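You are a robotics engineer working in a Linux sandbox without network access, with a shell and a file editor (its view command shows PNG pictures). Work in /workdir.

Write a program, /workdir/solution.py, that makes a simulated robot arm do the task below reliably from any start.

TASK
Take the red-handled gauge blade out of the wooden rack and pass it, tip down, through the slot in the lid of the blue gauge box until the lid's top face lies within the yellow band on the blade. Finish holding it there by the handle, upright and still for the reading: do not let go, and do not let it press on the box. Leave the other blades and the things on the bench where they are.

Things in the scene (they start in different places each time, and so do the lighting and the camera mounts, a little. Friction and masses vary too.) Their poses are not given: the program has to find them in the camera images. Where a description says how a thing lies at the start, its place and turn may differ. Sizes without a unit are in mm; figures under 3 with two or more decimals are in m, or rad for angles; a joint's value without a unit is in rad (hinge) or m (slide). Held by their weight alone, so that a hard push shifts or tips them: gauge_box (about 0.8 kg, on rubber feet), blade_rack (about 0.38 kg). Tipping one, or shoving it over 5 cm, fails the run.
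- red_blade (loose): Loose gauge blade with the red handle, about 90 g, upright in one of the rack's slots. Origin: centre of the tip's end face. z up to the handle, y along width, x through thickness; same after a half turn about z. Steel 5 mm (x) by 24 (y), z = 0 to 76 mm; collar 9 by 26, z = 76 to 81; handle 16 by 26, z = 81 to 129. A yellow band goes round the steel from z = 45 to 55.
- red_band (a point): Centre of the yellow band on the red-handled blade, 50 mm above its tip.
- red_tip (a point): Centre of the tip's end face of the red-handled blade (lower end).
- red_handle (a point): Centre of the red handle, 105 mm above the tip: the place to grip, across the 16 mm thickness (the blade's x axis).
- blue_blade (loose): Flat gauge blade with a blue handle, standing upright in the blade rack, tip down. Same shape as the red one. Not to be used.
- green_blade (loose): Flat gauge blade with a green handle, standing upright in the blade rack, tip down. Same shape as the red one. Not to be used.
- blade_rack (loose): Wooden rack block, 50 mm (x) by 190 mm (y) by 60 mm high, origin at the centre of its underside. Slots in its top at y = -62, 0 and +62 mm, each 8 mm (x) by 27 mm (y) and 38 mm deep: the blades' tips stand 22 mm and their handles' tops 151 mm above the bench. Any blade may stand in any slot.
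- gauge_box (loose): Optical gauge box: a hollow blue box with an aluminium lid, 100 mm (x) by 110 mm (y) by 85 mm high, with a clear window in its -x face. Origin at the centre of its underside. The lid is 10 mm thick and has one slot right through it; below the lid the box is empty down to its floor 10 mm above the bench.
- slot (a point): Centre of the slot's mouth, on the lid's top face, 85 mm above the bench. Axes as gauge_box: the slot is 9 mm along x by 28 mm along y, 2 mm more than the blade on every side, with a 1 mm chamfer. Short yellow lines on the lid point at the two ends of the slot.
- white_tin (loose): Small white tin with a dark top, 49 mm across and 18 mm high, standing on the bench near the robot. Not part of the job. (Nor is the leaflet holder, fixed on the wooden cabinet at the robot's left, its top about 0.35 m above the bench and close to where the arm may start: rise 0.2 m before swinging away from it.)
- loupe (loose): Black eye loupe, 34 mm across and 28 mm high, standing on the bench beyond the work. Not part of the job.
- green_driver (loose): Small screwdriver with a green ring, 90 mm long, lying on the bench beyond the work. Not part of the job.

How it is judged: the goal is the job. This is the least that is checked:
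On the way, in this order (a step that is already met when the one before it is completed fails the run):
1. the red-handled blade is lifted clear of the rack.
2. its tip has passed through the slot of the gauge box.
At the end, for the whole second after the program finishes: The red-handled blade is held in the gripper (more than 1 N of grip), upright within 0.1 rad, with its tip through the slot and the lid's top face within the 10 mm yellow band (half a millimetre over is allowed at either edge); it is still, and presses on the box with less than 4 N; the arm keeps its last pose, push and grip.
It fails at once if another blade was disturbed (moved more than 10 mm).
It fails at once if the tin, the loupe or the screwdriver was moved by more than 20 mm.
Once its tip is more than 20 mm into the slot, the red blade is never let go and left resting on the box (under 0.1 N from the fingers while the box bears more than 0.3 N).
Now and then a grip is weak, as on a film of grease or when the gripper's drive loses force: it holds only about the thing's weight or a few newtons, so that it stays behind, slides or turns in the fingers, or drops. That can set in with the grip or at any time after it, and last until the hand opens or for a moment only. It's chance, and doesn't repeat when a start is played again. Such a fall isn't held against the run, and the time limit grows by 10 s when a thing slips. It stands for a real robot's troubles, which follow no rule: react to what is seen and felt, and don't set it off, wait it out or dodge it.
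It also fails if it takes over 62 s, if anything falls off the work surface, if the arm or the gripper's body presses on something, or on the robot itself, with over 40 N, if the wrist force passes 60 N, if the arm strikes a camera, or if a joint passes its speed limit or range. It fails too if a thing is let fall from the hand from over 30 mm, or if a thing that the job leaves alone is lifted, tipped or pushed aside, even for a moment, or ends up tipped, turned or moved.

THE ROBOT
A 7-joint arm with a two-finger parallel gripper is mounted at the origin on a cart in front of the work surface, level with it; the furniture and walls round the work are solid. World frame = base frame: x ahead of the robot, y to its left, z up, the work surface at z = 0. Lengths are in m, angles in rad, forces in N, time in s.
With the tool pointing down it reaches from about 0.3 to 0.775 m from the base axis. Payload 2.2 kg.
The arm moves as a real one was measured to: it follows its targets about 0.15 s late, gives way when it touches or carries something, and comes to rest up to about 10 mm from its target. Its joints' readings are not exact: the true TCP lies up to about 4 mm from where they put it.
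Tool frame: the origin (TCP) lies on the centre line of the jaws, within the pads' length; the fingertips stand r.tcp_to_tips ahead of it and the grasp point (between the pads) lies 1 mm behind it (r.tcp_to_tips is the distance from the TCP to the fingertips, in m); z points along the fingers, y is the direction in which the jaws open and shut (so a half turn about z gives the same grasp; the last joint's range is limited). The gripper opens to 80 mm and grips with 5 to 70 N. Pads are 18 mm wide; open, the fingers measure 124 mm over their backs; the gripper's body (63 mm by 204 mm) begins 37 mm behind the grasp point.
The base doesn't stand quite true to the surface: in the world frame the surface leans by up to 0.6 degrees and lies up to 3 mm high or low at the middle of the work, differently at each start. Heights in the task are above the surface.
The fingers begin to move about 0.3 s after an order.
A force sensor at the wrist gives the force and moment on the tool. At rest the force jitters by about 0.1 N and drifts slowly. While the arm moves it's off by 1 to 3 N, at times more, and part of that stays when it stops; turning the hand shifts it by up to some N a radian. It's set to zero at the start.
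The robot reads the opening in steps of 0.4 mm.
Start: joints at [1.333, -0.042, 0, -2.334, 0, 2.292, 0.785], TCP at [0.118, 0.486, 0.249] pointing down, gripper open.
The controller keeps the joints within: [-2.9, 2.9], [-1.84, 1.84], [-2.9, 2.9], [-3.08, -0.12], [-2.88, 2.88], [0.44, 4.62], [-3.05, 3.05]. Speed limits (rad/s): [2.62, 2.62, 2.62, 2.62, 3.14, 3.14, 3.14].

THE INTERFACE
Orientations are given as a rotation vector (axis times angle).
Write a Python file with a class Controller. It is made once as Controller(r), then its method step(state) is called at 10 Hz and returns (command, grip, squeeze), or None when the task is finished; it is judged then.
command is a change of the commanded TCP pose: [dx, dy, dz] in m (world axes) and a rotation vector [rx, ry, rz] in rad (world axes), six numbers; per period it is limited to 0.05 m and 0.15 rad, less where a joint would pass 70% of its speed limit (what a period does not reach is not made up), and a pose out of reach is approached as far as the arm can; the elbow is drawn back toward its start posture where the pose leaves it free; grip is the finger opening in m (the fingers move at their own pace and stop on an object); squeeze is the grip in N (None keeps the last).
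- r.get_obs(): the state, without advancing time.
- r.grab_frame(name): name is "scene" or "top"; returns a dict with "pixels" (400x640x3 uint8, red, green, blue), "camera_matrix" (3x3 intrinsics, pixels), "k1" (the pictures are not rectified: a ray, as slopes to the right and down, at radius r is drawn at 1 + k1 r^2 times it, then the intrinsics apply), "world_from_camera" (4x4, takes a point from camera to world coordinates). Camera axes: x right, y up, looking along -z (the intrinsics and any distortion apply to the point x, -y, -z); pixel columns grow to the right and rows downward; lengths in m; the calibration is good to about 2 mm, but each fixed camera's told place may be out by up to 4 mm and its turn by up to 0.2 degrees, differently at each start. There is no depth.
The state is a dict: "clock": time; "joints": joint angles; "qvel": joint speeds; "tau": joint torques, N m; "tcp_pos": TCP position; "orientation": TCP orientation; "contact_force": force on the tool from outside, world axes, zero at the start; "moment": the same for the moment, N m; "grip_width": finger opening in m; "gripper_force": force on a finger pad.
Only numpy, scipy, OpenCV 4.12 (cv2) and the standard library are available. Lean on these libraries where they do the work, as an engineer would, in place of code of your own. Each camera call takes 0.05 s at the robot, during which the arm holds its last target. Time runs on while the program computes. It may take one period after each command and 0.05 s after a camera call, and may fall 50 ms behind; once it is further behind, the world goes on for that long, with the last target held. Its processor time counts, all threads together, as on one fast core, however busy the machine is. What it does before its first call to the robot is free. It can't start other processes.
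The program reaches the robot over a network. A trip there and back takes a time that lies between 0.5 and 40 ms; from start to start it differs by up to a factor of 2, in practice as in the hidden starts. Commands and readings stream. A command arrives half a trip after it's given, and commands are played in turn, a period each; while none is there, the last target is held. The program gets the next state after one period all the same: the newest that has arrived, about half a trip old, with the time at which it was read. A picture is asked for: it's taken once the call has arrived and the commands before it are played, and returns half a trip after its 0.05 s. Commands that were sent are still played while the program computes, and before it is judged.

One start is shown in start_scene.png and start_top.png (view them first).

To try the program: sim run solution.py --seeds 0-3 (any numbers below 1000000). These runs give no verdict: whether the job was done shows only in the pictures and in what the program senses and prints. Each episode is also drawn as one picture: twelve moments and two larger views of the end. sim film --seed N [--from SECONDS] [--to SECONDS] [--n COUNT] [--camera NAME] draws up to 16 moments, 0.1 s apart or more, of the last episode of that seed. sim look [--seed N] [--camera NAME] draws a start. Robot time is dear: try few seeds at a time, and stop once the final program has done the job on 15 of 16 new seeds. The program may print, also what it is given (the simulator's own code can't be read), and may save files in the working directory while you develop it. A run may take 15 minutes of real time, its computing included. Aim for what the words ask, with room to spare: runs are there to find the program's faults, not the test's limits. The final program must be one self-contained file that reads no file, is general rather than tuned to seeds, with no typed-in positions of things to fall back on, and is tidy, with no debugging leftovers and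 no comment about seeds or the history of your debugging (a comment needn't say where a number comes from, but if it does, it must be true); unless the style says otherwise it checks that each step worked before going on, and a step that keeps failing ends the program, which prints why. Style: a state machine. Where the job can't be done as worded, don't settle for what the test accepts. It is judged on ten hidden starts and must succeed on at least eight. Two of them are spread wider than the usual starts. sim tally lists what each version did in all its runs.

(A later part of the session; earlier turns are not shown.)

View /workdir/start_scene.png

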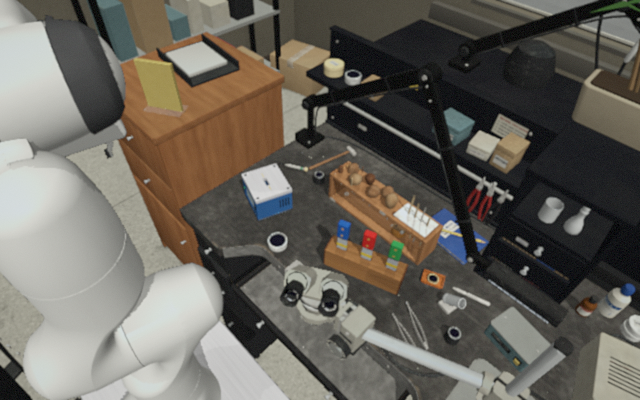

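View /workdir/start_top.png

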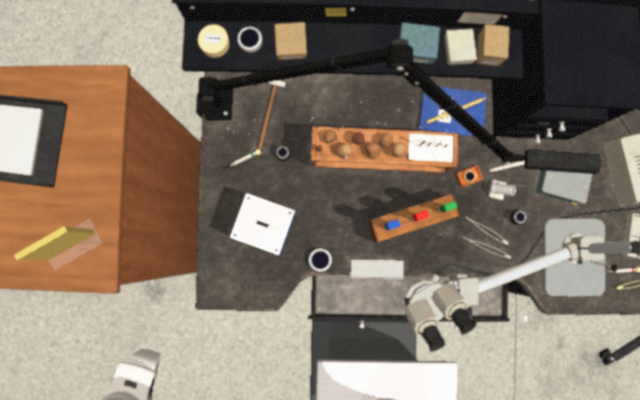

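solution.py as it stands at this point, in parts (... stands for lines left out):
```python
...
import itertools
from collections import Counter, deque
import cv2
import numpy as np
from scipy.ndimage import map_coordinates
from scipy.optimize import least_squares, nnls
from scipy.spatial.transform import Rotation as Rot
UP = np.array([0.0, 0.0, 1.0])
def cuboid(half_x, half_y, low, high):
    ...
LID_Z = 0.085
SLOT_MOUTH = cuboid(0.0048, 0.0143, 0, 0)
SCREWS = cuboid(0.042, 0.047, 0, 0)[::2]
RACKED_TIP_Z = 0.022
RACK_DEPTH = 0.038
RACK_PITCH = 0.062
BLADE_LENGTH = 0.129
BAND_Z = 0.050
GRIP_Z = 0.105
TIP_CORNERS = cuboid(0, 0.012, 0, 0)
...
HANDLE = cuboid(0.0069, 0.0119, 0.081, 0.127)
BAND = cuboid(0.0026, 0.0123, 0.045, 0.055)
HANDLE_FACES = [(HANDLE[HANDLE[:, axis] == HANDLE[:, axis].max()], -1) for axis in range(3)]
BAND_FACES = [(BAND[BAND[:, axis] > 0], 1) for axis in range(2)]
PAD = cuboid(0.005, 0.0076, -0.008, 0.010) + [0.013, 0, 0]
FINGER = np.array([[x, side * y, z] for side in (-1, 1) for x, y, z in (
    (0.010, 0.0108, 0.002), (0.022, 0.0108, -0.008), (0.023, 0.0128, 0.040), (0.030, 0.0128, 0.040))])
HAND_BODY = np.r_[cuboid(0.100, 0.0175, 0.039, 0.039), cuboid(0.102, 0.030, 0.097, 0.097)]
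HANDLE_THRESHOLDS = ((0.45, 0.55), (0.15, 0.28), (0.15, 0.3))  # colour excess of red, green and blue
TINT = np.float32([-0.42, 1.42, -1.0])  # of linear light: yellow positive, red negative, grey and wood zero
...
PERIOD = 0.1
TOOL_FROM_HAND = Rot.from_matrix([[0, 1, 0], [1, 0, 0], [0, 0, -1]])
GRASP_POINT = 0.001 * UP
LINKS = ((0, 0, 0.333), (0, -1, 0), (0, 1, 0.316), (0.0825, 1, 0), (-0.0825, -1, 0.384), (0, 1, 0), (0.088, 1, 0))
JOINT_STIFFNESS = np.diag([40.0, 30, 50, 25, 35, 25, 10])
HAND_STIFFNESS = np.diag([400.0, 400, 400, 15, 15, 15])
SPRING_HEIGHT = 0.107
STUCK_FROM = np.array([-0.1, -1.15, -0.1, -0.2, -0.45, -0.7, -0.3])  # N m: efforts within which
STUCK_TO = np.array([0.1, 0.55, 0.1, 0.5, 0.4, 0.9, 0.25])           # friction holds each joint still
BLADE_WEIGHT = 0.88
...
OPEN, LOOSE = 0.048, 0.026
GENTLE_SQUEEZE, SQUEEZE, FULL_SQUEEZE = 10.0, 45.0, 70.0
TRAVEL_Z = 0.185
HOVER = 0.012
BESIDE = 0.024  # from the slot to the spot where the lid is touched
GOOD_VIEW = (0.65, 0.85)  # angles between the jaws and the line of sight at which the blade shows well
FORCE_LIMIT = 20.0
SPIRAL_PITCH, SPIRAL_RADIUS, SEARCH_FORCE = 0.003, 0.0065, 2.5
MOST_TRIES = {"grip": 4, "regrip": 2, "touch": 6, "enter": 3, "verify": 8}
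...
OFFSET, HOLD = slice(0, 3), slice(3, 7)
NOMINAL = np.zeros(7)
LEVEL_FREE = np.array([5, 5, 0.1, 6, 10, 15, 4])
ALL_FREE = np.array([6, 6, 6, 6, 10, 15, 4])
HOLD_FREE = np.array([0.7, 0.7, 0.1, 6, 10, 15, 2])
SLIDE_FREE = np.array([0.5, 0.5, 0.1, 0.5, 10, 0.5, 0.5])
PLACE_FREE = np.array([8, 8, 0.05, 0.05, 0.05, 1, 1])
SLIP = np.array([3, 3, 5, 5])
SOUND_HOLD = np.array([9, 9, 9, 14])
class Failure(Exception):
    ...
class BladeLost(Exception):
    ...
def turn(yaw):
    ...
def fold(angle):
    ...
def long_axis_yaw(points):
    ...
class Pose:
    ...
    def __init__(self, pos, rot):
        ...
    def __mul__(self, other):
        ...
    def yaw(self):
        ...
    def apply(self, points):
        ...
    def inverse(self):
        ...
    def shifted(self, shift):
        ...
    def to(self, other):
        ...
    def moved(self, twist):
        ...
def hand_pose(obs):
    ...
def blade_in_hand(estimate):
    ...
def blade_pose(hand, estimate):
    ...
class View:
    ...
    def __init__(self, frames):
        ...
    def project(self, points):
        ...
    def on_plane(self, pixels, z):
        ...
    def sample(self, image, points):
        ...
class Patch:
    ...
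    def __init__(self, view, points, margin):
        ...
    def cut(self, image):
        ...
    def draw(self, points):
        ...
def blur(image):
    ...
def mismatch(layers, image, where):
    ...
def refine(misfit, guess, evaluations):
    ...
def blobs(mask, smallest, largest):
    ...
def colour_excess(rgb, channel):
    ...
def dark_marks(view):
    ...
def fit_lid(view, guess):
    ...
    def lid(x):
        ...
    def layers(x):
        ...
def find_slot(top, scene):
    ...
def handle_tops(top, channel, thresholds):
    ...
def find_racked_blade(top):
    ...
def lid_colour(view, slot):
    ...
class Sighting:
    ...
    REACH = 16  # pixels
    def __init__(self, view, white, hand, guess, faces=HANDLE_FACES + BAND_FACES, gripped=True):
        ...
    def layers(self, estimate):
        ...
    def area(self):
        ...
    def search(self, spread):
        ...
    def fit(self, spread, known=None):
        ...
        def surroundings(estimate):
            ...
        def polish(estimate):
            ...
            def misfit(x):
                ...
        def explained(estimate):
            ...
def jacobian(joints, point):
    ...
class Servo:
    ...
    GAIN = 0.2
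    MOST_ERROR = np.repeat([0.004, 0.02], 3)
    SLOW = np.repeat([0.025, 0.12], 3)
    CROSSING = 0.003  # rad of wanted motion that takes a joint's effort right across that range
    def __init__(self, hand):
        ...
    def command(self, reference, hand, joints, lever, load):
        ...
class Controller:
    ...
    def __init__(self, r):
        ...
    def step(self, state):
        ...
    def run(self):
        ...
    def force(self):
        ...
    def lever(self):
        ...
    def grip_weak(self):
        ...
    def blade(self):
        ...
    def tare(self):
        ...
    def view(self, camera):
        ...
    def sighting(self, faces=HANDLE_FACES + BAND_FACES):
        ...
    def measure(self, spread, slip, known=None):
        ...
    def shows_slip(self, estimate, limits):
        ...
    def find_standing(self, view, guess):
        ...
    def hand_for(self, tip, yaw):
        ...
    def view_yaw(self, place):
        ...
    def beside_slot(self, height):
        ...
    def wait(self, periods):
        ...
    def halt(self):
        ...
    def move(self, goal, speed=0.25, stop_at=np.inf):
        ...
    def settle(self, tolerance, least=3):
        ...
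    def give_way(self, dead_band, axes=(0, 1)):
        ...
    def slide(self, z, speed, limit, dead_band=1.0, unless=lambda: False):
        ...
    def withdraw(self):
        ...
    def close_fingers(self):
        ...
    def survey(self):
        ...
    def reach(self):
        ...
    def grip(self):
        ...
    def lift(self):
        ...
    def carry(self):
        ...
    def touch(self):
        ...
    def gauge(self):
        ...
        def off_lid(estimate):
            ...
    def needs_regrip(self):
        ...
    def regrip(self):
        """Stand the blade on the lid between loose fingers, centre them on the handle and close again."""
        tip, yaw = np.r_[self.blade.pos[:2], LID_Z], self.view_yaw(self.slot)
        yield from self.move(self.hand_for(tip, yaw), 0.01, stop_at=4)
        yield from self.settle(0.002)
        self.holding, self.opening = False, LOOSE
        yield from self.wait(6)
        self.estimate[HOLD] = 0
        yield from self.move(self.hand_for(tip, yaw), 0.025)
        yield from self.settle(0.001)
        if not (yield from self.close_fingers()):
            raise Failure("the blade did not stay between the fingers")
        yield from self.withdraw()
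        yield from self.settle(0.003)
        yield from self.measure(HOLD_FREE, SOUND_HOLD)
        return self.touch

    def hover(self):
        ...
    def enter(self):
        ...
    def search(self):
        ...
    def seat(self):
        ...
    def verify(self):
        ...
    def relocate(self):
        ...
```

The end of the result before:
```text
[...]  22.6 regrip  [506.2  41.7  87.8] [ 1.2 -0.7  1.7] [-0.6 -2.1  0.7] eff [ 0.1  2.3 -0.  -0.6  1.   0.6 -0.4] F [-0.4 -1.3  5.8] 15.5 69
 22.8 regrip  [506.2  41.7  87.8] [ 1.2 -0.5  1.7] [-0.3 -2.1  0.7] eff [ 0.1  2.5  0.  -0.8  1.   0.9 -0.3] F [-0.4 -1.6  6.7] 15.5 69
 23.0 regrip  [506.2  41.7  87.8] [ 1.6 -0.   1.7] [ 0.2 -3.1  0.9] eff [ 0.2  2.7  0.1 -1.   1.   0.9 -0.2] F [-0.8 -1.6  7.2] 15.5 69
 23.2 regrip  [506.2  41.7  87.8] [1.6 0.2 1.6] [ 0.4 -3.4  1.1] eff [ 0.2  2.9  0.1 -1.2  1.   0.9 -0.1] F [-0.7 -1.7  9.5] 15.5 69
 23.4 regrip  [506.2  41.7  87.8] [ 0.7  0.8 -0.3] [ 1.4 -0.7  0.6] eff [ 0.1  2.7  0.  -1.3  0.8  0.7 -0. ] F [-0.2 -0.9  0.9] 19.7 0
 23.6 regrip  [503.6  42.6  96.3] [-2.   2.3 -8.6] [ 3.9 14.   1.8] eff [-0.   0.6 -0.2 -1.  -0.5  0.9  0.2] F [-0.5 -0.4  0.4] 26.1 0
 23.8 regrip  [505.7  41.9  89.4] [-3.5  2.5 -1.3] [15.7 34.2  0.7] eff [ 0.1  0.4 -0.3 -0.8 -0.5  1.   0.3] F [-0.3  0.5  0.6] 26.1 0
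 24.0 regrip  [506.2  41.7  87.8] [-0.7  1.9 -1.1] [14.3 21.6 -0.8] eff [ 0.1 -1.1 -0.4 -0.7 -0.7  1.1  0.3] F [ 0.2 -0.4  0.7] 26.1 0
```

```bash
cd /workdir; python3 - <<'E'
s=open('solution.py').read()
def rep(a,b):
    global s
    assert s.count(a)==1,a
    s=s.replace(a,b)
rep('''        yield from self.move(self.hand_for(tip, yaw), 0.01, stop_at=4)
        yield from self.settle(0.002)
''','''        yield from self.move(self.hand_for(self.blade.pos + 0.002 * UP, yaw))
        yield from self.wait(3)
        self.tare()
        yield from self.slide(LID_Z - 0.008, 0.009, 1.2, dead_band=np.inf)
''')
open('solution.py','w').write(s)
E
(cat solution.py dev_tail.py; echo "FAULT='behind'"; cat fault.py) > f_b.py;  sim run f_b.py --seeds 26 | grep -v fit
(cat solution.py dev_tail.py; echo "FAULT='slide'"; cat fault.py) > f_s.py;  sim run f_s.py --seeds 27 | grep -v fit; cat solution.py; awk 'length>120' solution.py
```

```text
seed 26: ran (39.83 s, 0.76 s of it while the program computed)
  peaks (forces smoothed over 0.04 s; joint_speed as a share of its limit): {'wrist_N': 2.62, 'joint_speed': 0.31}
  printed:
    4.1 reach
    8.5 grip
    10.3 lift [   5.6 -199.3  -63. ] [0.8 0.3 0.3]
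    13.9 carry [   4.5 -201.2   99.3] [ 0.2  0.  -1.1]
    16.4 touch [20.  -7.1 43.2] [0.  0.3 0.2]
    20.3 gauge [23.7 -4.7 -2.2] [-0.1  0.1  1.6]
    20.6 hover [24.6 -4.3  0.3] [-0.1 -0.1  0.3]
    The blade has shifted in the fingers: -6.9 mm aside, -13.7 mm up, tilted 0.05 rad.
    21.7 regrip [23.6 -6.1  2.8] [0.1 0.1 0.9]
    28.0 touch [24.2 -4.6 14.7] [ 0.1  0.  -0.2]
    30.8 gauge [23.7 -4.6  1.2] [-0.5 -0.   2.9]
    31.1 hover [24.5 -4.   0.1] [-0.2  0.   0.2]
    32.2 enter [24.3 -4.9 13.6] [-0.4  0.1 -0.2]
    36.3 seat [  0.   -0.1 -11.3] [ 0.  -0.   0.2]
    37.9 verify [ -0.2  -0.4 -46.7] [-0.3  0.1 -0.1]
    Holding the blade 50.6 mm deep, leaning 0.000 rad, with 0.3 N on it.
    38.3 end [ -0.1  -0.3 -50.6] [-0.2 -0.1 -0.1]
    log 0.3919 [502.7 274.2  85. ] [507.5  73.7  22. ] [-11.6  13.6]
seed 26 drawn, picture: /workdir/pics/film_57_26.png
1 run
seed 27: ran (38.69 s, 0.64 s of it while the program computed)
  peaks (forces smoothed over 0.04 s; joint_speed as a share of its limit): {'wrist_N': 2.64, 'joint_speed': 0.32}
  printed:
    3.8 reach
    8.4 grip
    10.2 lift [  52.5 -165.   -44.6] [-0.4 -0.3  0.2]
    The blade has shifted in the fingers: -6.5 mm aside, -10.8 mm up, tilted 0.19 rad.
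    13.8 carry [  55.4 -208.4   93.6] [ 0.1 -0.1 -0.7]
    16.8 touch [26.9 -2.2 44.7] [ 0.1 -0.2  0.2]
    19.8 gauge [24.  -2.9  5.3] [-0.4  0.3  1.7]
    20.1 regrip [26.7  0.6  0.3] [-0.1  0.3  0.5]
    26.6 touch [26.5  0.2 14.4] [-0.1 -0.   0.3]
    29.7 gauge [24.2 -2.9 -0.1] [-0.3 -0.4  2.1]
    30.0 hover [24.8 -2.4  0.5] [ 0.1 -0.   0.9]
    31.1 enter [24.5 -2.  13.6] [-0.1 -0.  -0.1]
    35.1 seat [ -0.1  -0.1 -11.3] [ 0.3  0.2 -0.1]
    36.8 verify [ -0.2  -0.3 -46.7] [-0.3  0.3 -0. ]
    Holding the blade 50.9 mm deep, leaning 0.000 rad, with 0.3 N on it.
    37.1 end [ -0.   -0.2 -50.9] [0.2 0.  0.2]
    log 0.3871 [418.9 318.2  85. ] [475.5 135.7  22. ] [-7.  12.3]
seed 27 drawn, picture: /workdir/pics/film_58_27.png
1 run
"""Take the red gauge blade from its rack and hold it in the gauge box at reading depth.

The top camera finds the rack and the box. The fine work rests on the scene camera, which sees
the held blade and the slot in one picture, so that its calibration error cancels; a light touch
on the lid supplies the height that one camera cannot give.

    survey -> reach -> grip -> lift -> carry -> touch -> gauge -> hover -> enter -> seat -> verify

A blade that stays behind in the rack is fetched again (relocate -> reach). One that has shifted in
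the fingers is stood on the lid and gripped afresh (regrip -> touch). A tip that misses the
slot feels for it (enter -> search -> seat).

The hand frame has its origin at the TCP and the axes of a blade held squarely: x across the
jaws, z up. Lengths are in m unless noted.
"""
import itertools
from collections import Counter, deque

import cv2
import numpy as np
from scipy.ndimage import map_coordinates
from scipy.optimize import least_squares, nnls
from scipy.spatial.transform import Rotation as Rot

UP = np.array([0.0, 0.0, 1.0])


def cuboid(half_x, half_y, low, high):
    return np.array(list(itertools.product((-half_x, half_x), (-half_y, half_y), (low, high))))


# The box, the rack and the blade.
LID_Z = 0.085
SLOT_MOUTH = cuboid(0.0048, 0.0143, 0, 0)
SCREWS = cuboid(0.042, 0.047, 0, 0)[::2]
RACKED_TIP_Z = 0.022
RACK_DEPTH = 0.038
RACK_PITCH = 0.062
BLADE_LENGTH = 0.129
BAND_Z = 0.050
GRIP_Z = 0.105
TIP_CORNERS = cuboid(0, 0.012, 0, 0)

# Shapes as they look in pictures, where edges are rounded. A face is (corners, sign of its tint).
HANDLE = cuboid(0.0069, 0.0119, 0.081, 0.127)
BAND = cuboid(0.0026, 0.0123, 0.045, 0.055)
HANDLE_FACES = [(HANDLE[HANDLE[:, axis] == HANDLE[:, axis].max()], -1) for axis in range(3)]
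BAND_FACES = [(BAND[BAND[:, axis] > 0], 1) for axis in range(2)]
PAD = cuboid(0.005, 0.0076, -0.008, 0.010) + [0.013, 0, 0]
FINGER = np.array([[x, side * y, z] for side in (-1, 1) for x, y, z in (
    (0.010, 0.0108, 0.002), (0.022, 0.0108, -0.008), (0.023, 0.0128, 0.040), (0.030, 0.0128, 0.040))])
HAND_BODY = np.r_[cuboid(0.100, 0.0175, 0.039, 0.039), cuboid(0.102, 0.030, 0.097, 0.097)]
HANDLE_THRESHOLDS = ((0.45, 0.55), (0.15, 0.28), (0.15, 0.3))  # colour excess of red, green and blue
TINT = np.float32([-0.42, 1.42, -1.0])  # of linear light: yellow positive, red negative, grey and wood zero

# The arm. Links are (length, twist in quarter turns, rise), in modified Denavit-Hartenberg form.
PERIOD = 0.1
TOOL_FROM_HAND = Rot.from_matrix([[0, 1, 0], [1, 0, 0], [0, 0, -1]])
GRASP_POINT = 0.001 * UP
LINKS = ((0, 0, 0.333), (0, -1, 0), (0, 1, 0.316), (0.0825, 1, 0), (-0.0825, -1, 0.384), (0, 1, 0), (0.088, 1, 0))
JOINT_STIFFNESS = np.diag([40.0, 30, 50, 25, 35, 25, 10])
HAND_STIFFNESS = np.diag([400.0, 400, 400, 15, 15, 15])
SPRING_HEIGHT = 0.107
STUCK_FROM = np.array([-0.1, -1.15, -0.1, -0.2, -0.45, -0.7, -0.3])  # N m: efforts within which
STUCK_TO = np.array([0.1, 0.55, 0.1, 0.5, 0.4, 0.9, 0.25])           # friction holds each joint still
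BLADE_WEIGHT = 0.88

# The job.
OPEN, LOOSE = 0.048, 0.026
GENTLE_SQUEEZE, SQUEEZE, FULL_SQUEEZE = 10.0, 45.0, 70.0
TRAVEL_Z = 0.185
HOVER = 0.012
BESIDE = 0.024  # from the slot to the spot where the lid is touched
GOOD_VIEW = (0.65, 0.85)  # angles between the jaws and the line of sight at which the blade shows well
FORCE_LIMIT = 20.0
SPIRAL_PITCH, SPIRAL_RADIUS, SEARCH_FORCE = 0.003, 0.0065, 2.5
MOST_TRIES = {"grip": 4, "regrip": 2, "touch": 6, "enter": 3, "verify": 8}

# An estimate is seven numbers. OFFSET: where the scene camera sees the hand, less where the joints
# put it (mm). HOLD: the blade's place in the fingers, sideways and up (mm), and its tilts about the
# hand's x and y (0.01 rad). The *_FREE arrays say how far a fit may take each from its guess.
OFFSET, HOLD = slice(0, 3), slice(3, 7)
NOMINAL = np.zeros(7)
LEVEL_FREE = np.array([5, 5, 0.1, 6, 10, 15, 4])
ALL_FREE = np.array([6, 6, 6, 6, 10, 15, 4])
HOLD_FREE = np.array([0.7, 0.7, 0.1, 6, 10, 15, 2])
SLIDE_FREE = np.array([0.5, 0.5, 0.1, 0.5, 10, 0.5, 0.5])
PLACE_FREE = np.array([8, 8, 0.05, 0.05, 0.05, 1, 1])
SLIP = np.array([3, 3, 5, 5])
SOUND_HOLD = np.array([9, 9, 9, 14])


class Failure(Exception):
    """The job cannot be carried on."""


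class BladeLost(Exception):
    """The fingers have closed on nothing."""


# ---------------------------------------------------------------- geometry

def turn(yaw):
    return Rot.from_rotvec(yaw * UP)


def fold(angle):
    """The equivalent, after half turns, that lies nearest to zero."""
    return (angle + np.pi / 2) % np.pi - np.pi / 2


def long_axis_yaw(points):
    """Yaw of a frame whose y axis runs along a cloud of points."""
    along = np.linalg.svd(points[:, :2] - points[:, :2].mean(0), full_matrices=False)[2][0]
    return fold(np.arctan2(-along[0], along[1]))


class Pose:
    """A position and an orientation."""

    def __init__(self, pos, rot):
        self.pos, self.rot = np.array(pos, float), rot

    def __mul__(self, other):
        return Pose(self.apply(other.pos), self.rot * other.rot)

    @property
    def yaw(self):
        x_axis = self.rot.apply([1, 0, 0])
        return np.arctan2(x_axis[1], x_axis[0])

    def apply(self, points):
        return self.pos + self.rot.apply(points)

    def inverse(self):
        return Pose(-self.rot.inv().apply(self.pos), self.rot.inv())

    def shifted(self, shift):
        return Pose(self.pos + shift, self.rot)

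    def to(self, other):
        """The twist (translation and rotation vector, in world axes) that leads to another pose."""
        return np.r_[other.pos - self.pos, (other.rot * self.rot.inv()).as_rotvec()]

    def moved(self, twist):
        return Pose(self.pos + twist[:3], Rot.from_rotvec(twist[3:]) * self.rot)


def hand_pose(obs):
    return Pose(obs["tcp_pos"], Rot.from_rotvec(obs["orientation"]) * TOOL_FROM_HAND)


def blade_in_hand(estimate):
    side, up, tilt_x, tilt_y = estimate[HOLD] / [1000, 1000, 100, 100]
    rot = Rot.from_rotvec([tilt_x, tilt_y, 0])
    return Pose(GRASP_POINT + [0, side, up] - rot.apply(GRIP_Z * UP), rot)


def blade_pose(hand, estimate):
    """The held blade's pose as the scene camera sees it."""
    return hand.shifted(estimate[OFFSET] / 1000) * blade_in_hand(estimate)


# ---------------------------------------------------------------- pictures

class View:
    """A picture, with the geometry of the camera that took it."""

    def __init__(self, frames):
        first = frames[0]
        self.rgb = np.mean([frame["pixels"] for frame in frames], axis=0, dtype=np.float32)
        self.matrix, self.k1 = first["camera_matrix"], first["k1"]
        self.axes = first["world_from_camera"][:3, :3] * [1, -1, -1]
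        self.eye = first["world_from_camera"][:3, 3]

    def project(self, points):
        local = (points - self.eye) @ self.axes
        slope = local[..., :2] / local[..., 2:]
        slope = slope * (1 + self.k1 * np.sum(slope**2, axis=-1, keepdims=True))
        return slope * np.diag(self.matrix)[:2] + self.matrix[:2, 2]

    def on_plane(self, pixels, z):
        pixels = np.asarray(pixels, float).reshape(-1, 1, 2)
        slope = cv2.undistortPoints(pixels, self.matrix, np.array([self.k1, 0, 0, 0]))[:, 0]
        rays = np.c_[slope, np.ones(len(slope))] @ self.axes.T
        return self.eye + rays * (z - self.eye[2]) / rays[:, 2:]

    def sample(self, image, points):
        return map_coordinates(image, self.project(points).T[::-1], order=1)


class Patch:
    """The part of a view round some points, in which convex solids can be drawn."""

    def __init__(self, view, points, margin):
        pixels = view.project(points)
        low, high = (pixels.min(0) - margin).astype(int), (pixels.max(0) + margin).astype(int)
        self.view, self.origin = view, low
        self.rows, self.cols = np.mgrid[:high[1] - low[1], :high[0] - low[0]]
        self.grid = np.float32([self.cols.ravel(), self.rows.ravel(), np.ones(self.rows.size)])

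    def cut(self, image):
        return cv2.remap(image, np.float32(self.cols + self.origin[0]), np.float32(self.rows + self.origin[1]),
                         cv2.INTER_NEAREST)

    def draw(self, points):
        """How much of each pixel the points' convex hull covers; continuous in the points."""
        hull = cv2.convexHull(np.float32(self.view.project(points) - self.origin))[:, 0]
        if len(hull) < 3:
            return np.zeros(self.rows.shape, np.float32)
        edges = np.roll(hull, -1, axis=0) - hull
        inward = edges[:, ::-1] * np.float32([-1, 1]) / np.linalg.norm(edges, axis=1)[:, None]
        depth = (np.c_[inward, -np.sum(inward * hull, axis=1)] @ self.grid).min(0)
        return np.clip(0.5 + depth, 0, 1).reshape(self.rows.shape)


def blur(image):
    """Soften a drawing as the cameras do."""
    return cv2.GaussianBlur(image, (0, 0), 0.7)


def mismatch(layers, image, where):
    """What is left of an image after taking away the best non-negative mix of layers."""
    if not where.any():
        return np.zeros(0)
    basis = np.stack([layer[where] for layer in layers], axis=1).astype(float)
    return basis @ nnls(basis, image[where])[0] - image[where]


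def refine(misfit, guess, evaluations):
    """Least squares from a guess, in units in which 1 is a small change."""
    fit = least_squares(lambda step: misfit(guess + step - 1), np.ones(len(guess)),
                        diff_step=0.05, max_nfev=evaluations, ftol=2e-3)
    return guess + fit.x - 1


def blobs(mask, smallest, largest):
    """The pixels (column, row) of each connected region of a fitting area."""
    count, labels, stats, _ = cv2.connectedComponentsWithStats(mask.astype(np.uint8))
    for k in range(1, count):
        left, top, width, height, area = stats[k]
        if smallest <= area <= largest:
            yield np.argwhere(labels[top:top + height, left:left + width] == k)[:, ::-1] + [left, top]


def colour_excess(rgb, channel):
    """By how much one colour channel exceeds both others, as a share of it."""
    rest = np.maximum(rgb[..., channel - 1], rgb[..., channel - 2])
    return (rgb[..., channel] - rest) / (rgb[..., channel] + 15)


def dark_marks(view):
    """How much darker each pixel is than its surroundings, whether in light or in shade."""
    grey = cv2.cvtColor(view.rgb, cv2.COLOR_RGB2GRAY)
    around = cv2.morphologyEx(grey, cv2.MORPH_CLOSE, cv2.getStructuringElement(cv2.MORPH_ELLIPSE, (9, 9)))
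    return (around - grey) / (around + 10)


def fit_lid(view, guess):
    """The pose of the slot's mouth near a guess, from the slot and screws; None if they are not there."""
    marks = dark_marks(view)
    spots = np.r_[SCREWS, [[0, y, 0] for y in (-0.009, 0, 0.009)]]
    steps = np.arange(-0.015, 0.0151, 0.0015)
    centres = guess.pos + np.array(list(itertools.product(steps, steps, [0])))
    yaws = guess.yaw + np.arange(-0.4, 0.401, 0.025)
    points = centres[:, None, None] + np.array([turn(angle).apply(spots) for angle in yaws])
    score = np.log(view.sample(marks, points.reshape(-1, 3)) + 0.03).reshape(points.shape[:3]).mean(axis=2)
    i, j = np.unravel_index(score.argmax(), score.shape)
    if np.exp(score[i, j]) < 0.13:
        return None

    patch = Patch(view, points[i, j], 6)
    parts = [SLOT_MOUTH, *(cuboid(0.0025, 0.0025, 0, 0) + screw for screw in SCREWS)]

    def lid(x):
        return Pose(np.r_[x[:2] / 1000, LID_Z], turn(x[2] / 100))

    def layers(x):
        return [blur(patch.draw(lid(x).apply(part))) for part in parts]

    start = np.r_[centres[i, :2] * 1000, yaws[j] * 100]
    image = patch.cut(marks)
    near = cv2.dilate(sum(layers(start)), np.ones((3, 3))) > 0.15
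    best = refine(lambda x: mismatch(layers(x), image, near), start, 10)
    return lid(best) if np.sum(mismatch(layers(best), image, near) ** 2) < 0.35 * np.sum(image[near] ** 2) else None


def find_slot(top, scene):
    """The pose of the slot's mouth in each view, or two Nones.

    From the top it is a dark bar amid a pale plate; the scene camera must find the lid's screws round it.
    """
    pale = 2 * top.rgb.min(axis=2) - top.rgb.max(axis=2)
    plate = np.array(list(itertools.product((-0.04, -0.02, 0.02, 0.04), (-0.036, -0.012, 0.012, 0.036), [0])))
    candidates = []
    for pixels in blobs(dark_marks(top) > 0.2, 12, 130):
        points = top.on_plane(pixels, LID_Z)
        bar = Pose(points.mean(0), turn(long_axis_yaw(points)))
        width, length, _ = np.ptp(bar.inverse().apply(points), axis=0)
        if 0.015 < length < 0.038 and width < 0.016:
            candidates.append(bar)
    candidates.sort(key=lambda bar: -np.percentile(top.sample(pale, bar.apply(plate)), 30))
    for bar in candidates[:3]:
        if slot := fit_lid(scene, bar):
< truncated lines 350-606 >
...stimate[HOLD]
        print(f"The blade has shifted in the fingers: {side:.1f} mm aside, {up:.1f} mm up, "
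              f"tilted {np.hypot(*tilts) / 100:.2f} rad.")
        self.slipped, self.squeeze = True, FULL_SQUEEZE
        return True

    def find_standing(self, view, guess):
        """The red blade's pose, if the scene camera sees it standing near a guess; else None."""
        hand = guess * blade_in_hand(NOMINAL).inverse()
        estimate = Sighting(view, self.white, hand, NOMINAL, gripped=False).fit(PLACE_FREE)
        if estimate is None or np.linalg.norm(estimate[OFFSET]) > 10:
            return None
        return guess.shifted(estimate[OFFSET] / 1000)

    # ------------------------------------------------------------ moving

    def hand_for(self, tip, yaw):
        """The hand pose that puts the blade upright with its tip at a place."""
        return (Pose(tip, turn(yaw)) * blade_in_hand(self.estimate).inverse()).shifted(-self.estimate[OFFSET] / 1000)

    def view_yaw(self, place):
        """The yaw nearest to a place's own at which the scene camera has a good view of the blade."""
        sight = place.pos - self.eye
        angle = fold(place.yaw - np.arctan2(sight[1], sight[0]))
        return place.yaw - angle + np.copysign(np.clip(abs(angle), *GOOD_VIEW), angle)

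    def beside_slot(self, height):
        return self.hand_for(self.slot.apply([BESIDE, 0, height]), self.view_yaw(self.slot))

    def wait(self, periods):
        for _ in range(periods):
            yield

    def halt(self):
        """Ask for no more height or depth than the hand has reached."""
        self.ref = self.ref.shifted((self.hand.pos - self.ref.pos) * UP)

    def move(self, goal, speed=0.25, stop_at=np.inf):
        """Glide to a pose; False if an upward force of `stop_at` ends the move early."""
        start, twist = self.ref, self.ref.to(goal)
        distance, angle = np.linalg.norm(twist[:3]), np.linalg.norm(twist[3:])
        periods = int(np.ceil(max(distance / speed, angle / 0.8, np.sqrt(8 * distance), 0.3) / PERIOD))
        for share in np.arange(1, periods + 1) / periods:
            if self.force[2] > stop_at:
                self.halt()
                return False
            self.ref = start.moved(twist * share**2 * (3 - 2 * share))
            yield
        return True

    def settle(self, tolerance, least=3):
        """Wait until the hand rests at its reference; False if it does not get there."""
        yield from self.wait(least - 1)
        for _ in range(15):
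            yield
            now = self.hand.apply(self.lever)
            if (np.linalg.norm(now - self.ref.apply(self.lever)) < tolerance
                    and np.linalg.norm(now - self.last_hand.apply(self.lever)) < 0.2 * tolerance
                    and np.linalg.norm(self.hand.to(self.ref)[3:]) < 0.01 + 5 * tolerance):
                return True
        return False

    def give_way(self, dead_band, axes=(0, 1)):
        """Move the reference a little with the sideways force, along some of the hand's axes."""
        push = self.ref.rot.inv().apply(self.force)
        push = (push - np.clip(push, -dead_band, dead_band)) * np.isin(range(3), axes)
        self.ref = self.ref.shifted(self.ref.rot.apply(np.clip(0.0004 * push, -0.0006, 0.0006)))

    def slide(self, z, speed, limit, dead_band=1.0, unless=lambda: False):
        """Take the tip straight up or down to a height; False if `unless` or a force over `limit` stops it.

        The force reading is unsteady in motion, so a small force counts only if the hand stalls too.
        """
        left = z - blade_pose(self.ref, self.estimate).pos[2]
        way, pace, travelled = np.sign(left), 0.0, deque([0.0] * 4, maxlen=4)
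        while left * way > 1e-6:
            stalled = way * (self.hand.pos[2] - self.last_hand.pos[2]) < 0.4 * travelled[0] and travelled[0] > 0
            if -way * self.force[2] > limit + (0 if stalled else 2) or unless():
                self.halt()
                return False
            pace = min(pace + 0.001, speed * PERIOD, abs(left))
            travelled.append(pace)
            left -= way * pace
            self.ref = self.ref.shifted(way * pace * UP)
            self.give_way(dead_band)
            yield
        return True

    def withdraw(self):
        """Draw the blade out of the slot, or off the lid."""
        if not (yield from self.slide(max(self.blade.pos[2], LID_Z + HOVER), 0.03, 4, 1.3)):
            raise Failure("the blade is jammed in the slot")

    def close_fingers(self):
        """Close slowly and follow the handle, so as not to drag the blade; True if it is gripped squarely."""
        self.tare()
        self.squeeze = GENTLE_SQUEEZE
        for opening in np.arange(LOOSE, 0.012, -0.0015):
            self.opening = opening
            self.give_way(0.5, axes=[0])
            yield
        self.opening, self.squeeze = 0.0, SQUEEZE
        for _ in range(8):
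            self.give_way(0.7, axes=[0])
            yield
        self.estimate[HOLD], self.slipped = 0, False
        self.holding = 0.013 < self.obs["grip_width"] < 0.019
        return self.holding

    # ------------------------------------------------------------ states

    def survey(self):
        """Find the box and the red blade, rise clear of the cabinet and swing over the rack."""
        raised = self.ref.shifted(0.205 * UP)
        for _ in range(3):
            top, scene = self.view("top"), self.view("scene")
            slot_from_top, self.slot = find_slot(top, scene)
            blade_from_top = find_racked_blade(top)
            yield from self.move(raised)
            if self.slot and blade_from_top:
                break
        else:
            raise Failure("the gauge box was not found" if blade_from_top else "the red blade was not found")
        self.eye, self.white = scene.eye, lid_colour(scene, self.slot)
        guess = blade_from_top.shifted(self.slot.pos - slot_from_top.pos)
        self.racked = self.find_standing(scene, guess) or guess
        self.grasp = self.hand_for(0.6 * blade_from_top.pos + 0.4 * self.racked.pos, self.racked.yaw)
        self.opening = OPEN
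        yield from self.move(self.grasp.shifted(0.18 * UP))
        return self.reach

    def reach(self):
        """Bring the open fingers down round the handle."""
        yield from self.move(self.grasp.shifted(0.045 * UP))
        yield from self.settle(0.002)
        self.tare()
        if not (yield from self.move(self.grasp, 0.045, stop_at=4.5)):
            yield from self.move(self.grasp.shifted(0.06 * UP))
            raise Failure("the fingers met something on the way down to the handle")
        yield from self.settle(0.001)
        return self.grip

    def grip(self):
        """Take hold of the handle."""
        if (yield from self.close_fingers()):
            return self.lift
        print("The fingers have not closed squarely on the handle.")
        return self.relocate

    def lift(self):
        """Draw the blade out of the rack and see that it has come along."""
        start = self.blade.pos[2]
        if not (yield from self.slide(start + RACK_DEPTH, 0.035, 4, 1.3, unless=self.grip_weak)):
            print("The grip has gone weak." if self.grip_weak() else "The blade sticks in the rack.")
            yield from self.slide(start, 0.025, 2)
            return self.relocate
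        yield from self.slide(start + RACK_DEPTH + 0.045, 0.05, np.inf, np.inf)
        yield from self.move(self.hand_for(np.r_[self.racked.pos[:2], TRAVEL_Z], self.view_yaw(self.racked)))
        yield from self.settle(0.005)
        yield from self.measure(LEVEL_FREE, SOUND_HOLD)
        return self.carry

    def carry(self):
        """Take the blade, above the other handles, to the box."""
        yield from self.move(self.beside_slot(TRAVEL_Z - LID_Z), 0.2)
        yield from self.move(self.beside_slot(0.045))
        yield from self.settle(0.005)
        yield from self.measure(LEVEL_FREE, 2 * SLIP)
        return self.touch

    def touch(self):
        """Feel for the lid with the tip, beside the slot."""
        self.tare()
        yield from self.move(self.beside_slot(0.014), 0.04, stop_at=4.5)
        yield from self.settle(0.003, least=6)
        if self.force[2] < 3:
            self.tare()
            if (yield from self.slide(LID_Z - 0.028, 0.009, 1.2, dead_band=np.inf)):
                raise Failure("the lid was not felt beside the slot")
        return self.gauge

    def gauge(self):
        """With the tip on the lid, one picture fixes the camera's offset."""
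        lowest = self.hand
        for _ in range(3):
            yield
            lowest = min(lowest, self.hand, key=lambda pose: pose.pos[2])

        def off_lid(estimate):
            return (blade_pose(lowest, estimate).apply(TIP_CORNERS)[:, 2].min() - LID_Z) / 0.0001

        yield from self.measure(ALL_FREE, 2 * SLIP, off_lid)
        if np.abs(self.estimate[OFFSET]).max() > 14:
            print("The touch does not agree with the picture.")
            self.estimate[OFFSET] = 0
            yield from self.move(self.beside_slot(0.03))
            yield from self.settle(0.005)
            yield from self.measure(LEVEL_FREE, 2 * SLIP)
            return self.touch
        return self.regrip if self.needs_regrip() else self.hover

    def needs_regrip(self):
        """A weak or slipped grip is renewed, but a blade that has been deep in the slot is never let go."""
        unsound = self.slipped or self.grip_weak() or np.any(np.abs(self.estimate[HOLD]) > SOUND_HOLD)
        return unsound and not self.been_deep and self.tries["regrip"] < MOST_TRIES["regrip"]

    def regrip(self):
        """Stand the blade on the lid between loose fingers, centre them on the handle and close again."""
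        tip, yaw = np.r_[self.blade.pos[:2], LID_Z], self.view_yaw(self.slot)
        yield from self.move(self.hand_for(self.blade.pos + 0.002 * UP, yaw))
        yield from self.wait(3)
        self.tare()
        yield from self.slide(LID_Z - 0.008, 0.009, 1.2, dead_band=np.inf)
        self.holding, self.opening = False, LOOSE
        yield from self.wait(6)
        self.estimate[HOLD] = 0
        yield from self.move(self.hand_for(tip, yaw), 0.025)
        yield from self.settle(0.001)
        if not (yield from self.close_fingers()):
            raise Failure("the blade did not stay between the fingers")
        yield from self.withdraw()
        yield from self.settle(0.003)
        yield from self.measure(HOLD_FREE, SOUND_HOLD)
        return self.touch

    def hover(self):
        """Lift the tip off the lid and check that the blade has kept its place in the fingers."""
        before = self.estimate
        yield from self.withdraw()
        yield from self.settle(0.003)
        slipped = yield from self.measure(HOLD_FREE, SLIP)
        if self.needs_regrip():
            return self.regrip
        if slipped:
            return self.touch
        self.estimate = (before + self.estimate) / 2
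        return self.enter

    def enter(self):
        """Ease the tip into the slot."""
        yield from self.move(self.hand_for(self.slot.pos + HOVER * UP, self.slot.yaw), 0.035)
        yield from self.settle(0.002, least=5)
        self.tare()
        free = yield from self.slide(LID_Z + 0.002, 0.010, 2)
        if free and np.linalg.norm((self.blade.pos - self.slot.pos)[:2]) > 0.001:
            yield from self.settle(0.0008)
        free = free and (yield from self.slide(LID_Z - 0.013, 0.010, 2, unless=self.needs_regrip))
        if self.needs_regrip():
            print("The grip has gone weak.")
            yield from self.withdraw()
            return self.touch
        return self.seat if free else self.search

    def search(self):
        """Slide the tip lightly over the lid in a spiral until it drops into the slot."""
        print("The tip has missed the slot: feeling for it.")
        start, angle = self.ref, 0.0
        while (radius := SPIRAL_PITCH * angle / (2 * np.pi)) < SPIRAL_RADIUS and self.force[2] < 8:
            if self.blade.pos[2] < LID_Z - 0.003:
                self.ref = Pose(self.hand.pos, self.ref.rot)
                return self.seat
            sink = np.clip(0.0005 * (SEARCH_FORCE - self.force[2]), -0.0005, 0.0012)
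            sweep = radius * np.array([np.cos(angle), np.sin(angle), 0])
            self.ref = start.shifted(sweep + (self.hand.pos[2] - sink - start.pos[2]) * UP)
            angle += 0.0006 / max(radius, 0.0015)
            yield
        self.ref = Pose(self.hand.pos, self.ref.rot)
        yield from self.withdraw()
        return self.touch

    def seat(self):
        """Take the blade to reading depth, giving way to the slot's walls."""
        for _ in range(3):
            seated = yield from self.slide(LID_Z - BAND_Z, 0.025, 2.5)
            self.been_deep |= self.blade.pos[2] < LID_Z - 0.018
            if seated:
                return self.verify
            for _ in range(4):
                self.give_way(0.6)
                yield
        print("The blade sticks in the slot.")
        yield from self.withdraw()
        return self.touch

    def verify(self):
        """Finish once the blade is at reading depth, upright, still and free of the box."""
        for _ in range(10):
            if np.linalg.norm(self.force[:2]) < 1.0:
                break
            self.give_way(0.5)
            yield
        at_rest = yield from self.settle(0.001)

        sighting = self.sighting(HANDLE_FACES)
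        if sighting.area() > 35:
            estimate = sighting.fit(SLIDE_FREE)
            if estimate is None:
                print("The handle is not where it should be.")
                yield from self.withdraw()
                return self.touch
            if self.shows_slip(estimate, SLIP):
                self.estimate = estimate
                return self.seat
        else:
            print("The hand hides the blade: its depth rests on the last measurement.")

        depth, lean = LID_Z - self.blade.pos[2], np.arccos(min(1, self.blade.rot.apply(UP)[2]))
        force = np.linalg.norm(self.force)
        if not at_rest or abs(depth - BAND_Z) > 0.002 or lean > 0.05 or force > 2.5:
            return self.seat
        print(f"Holding the blade {depth * 1000:.1f} mm deep, leaning {lean:.3f} rad, with {force:.1f} N on it.")
        return None

    def relocate(self):
        """Open the hand, lift it away and make sure that the blade stands in the rack."""
        self.holding, self.opening = False, OPEN
        yield from self.wait(6)
        yield from self.move(self.ref.shifted(max(0, 0.27 - self.ref.pos[2]) * UP))
        yield from self.move(Pose(np.r_[self.grasp.pos[:2], 0.27], turn(self.view_yaw(self.racked))))
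        yield from self.wait(3)
        if self.find_standing(self.view("scene"), self.racked) is None:
            raise Failure("the blade has fallen and does not stand in the rack")
        return self.reach
```

```bash
cd /workdir; python3 - <<'E'
s=open('solution.py').read()
def rep(a,b):
    global s
    assert s.count(a)==1,a
    s=s.replace(a,b)
rep('''The fine work rests on the scene camera, which sees
the held blade and the slot in one picture, so that its calibration error cancels; a light touch
on the lid supplies the height that one camera cannot give.''','''The fine work rests on the scene camera, which
measures both the slot and the held blade, so that its calibration error cancels; a light touch
on the lid supplies the height that one camera cannot give.''')
rep("SPRING_HEIGHT = 0.107\n","SPRING_HEIGHT = 0.107  # above the TCP, where HAND_STIFFNESS acts\n")
rep("BLADE_WEIGHT = 0.88\n","BLADE_WEIGHT = 0.88  # N\n")
open('solution.py','w').write(s)
E
sim run solution.py --seeds 200-207 | grep -v -e drawn -e printed
```

```text
seed 200: ran (27.76 s, 0.33 s of it while the program computed)
  peaks (forces smoothed over 0.04 s; joint_speed as a share of its limit): {'wrist_N': 2.01, 'joint_speed': 0.22}
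    Holding the blade 50.8 mm deep, leaning 0.001 rad, with 0.2 N on it.
seed 201: ran (29.62 s, 0.38 s of it while the program computed)
  peaks (forces smoothed over 0.04 s; joint_speed as a share of its limit): {'wrist_N': 1.91, 'joint_speed': 0.24}
    Holding the blade 50.9 mm deep, leaning 0.001 rad, with 0.7 N on it.
seed 202: ran (28.58 s, 0.42 s of it while the program computed)
  peaks (forces smoothed over 0.04 s; joint_speed as a share of its limit): {'wrist_N': 2.15, 'joint_speed': 0.24}
    Holding the blade 50.1 mm deep, leaning 0.002 rad, with 0.4 N on it.
seed 203: ran (29.42 s, 0.39 s of it while the program computed)
  peaks (forces smoothed over 0.04 s; joint_speed as a share of its limit): {'wrist_N': 2.12, 'joint_speed': 0.2}
    Holding the blade 50.1 mm deep, leaning 0.002 rad, with 0.2 N on it.
seed 204: ran (28.96 s, 0.34 s of it while the program computed)
  peaks (forces smoothed over 0.04 s; joint_speed as a share of its limit): {'wrist_N': 2.1, 'joint_speed': 0.28}
    Holding the blade 50.0 mm deep, leaning 0.002 rad, with 0.2 N on it.
seed 205: ran (28.67 s, 0.37 s of it while the program computed)
  peaks (forces smoothed over 0.04 s; joint_speed as a share of its limit): {'wrist_N': 2.24, 'joint_speed': 0.4}
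    Holding the blade 50.8 mm deep, leaning 0.001 rad, with 0.3 N on it.
seed 206: ran (28.75 s, 0.41 s of it while the program computed)
  peaks (forces smoothed over 0.04 s; joint_speed as a share of its limit): {'wrist_N': 2.51, 'joint_speed': 0.39}
    Holding the blade 50.9 mm deep, leaning 0.002 rad, with 0.2 N on it.
seed 207: ran (29.55 s, 0.43 s of it while the program computed)
  peaks (forces smoothed over 0.04 s; joint_speed as a share of its limit): {'wrist_N': 1.94, 'joint_speed': 0.3}
    Holding the blade 50.8 mm deep, leaning 0.000 rad, with 0.2 N on it.
8 run
```

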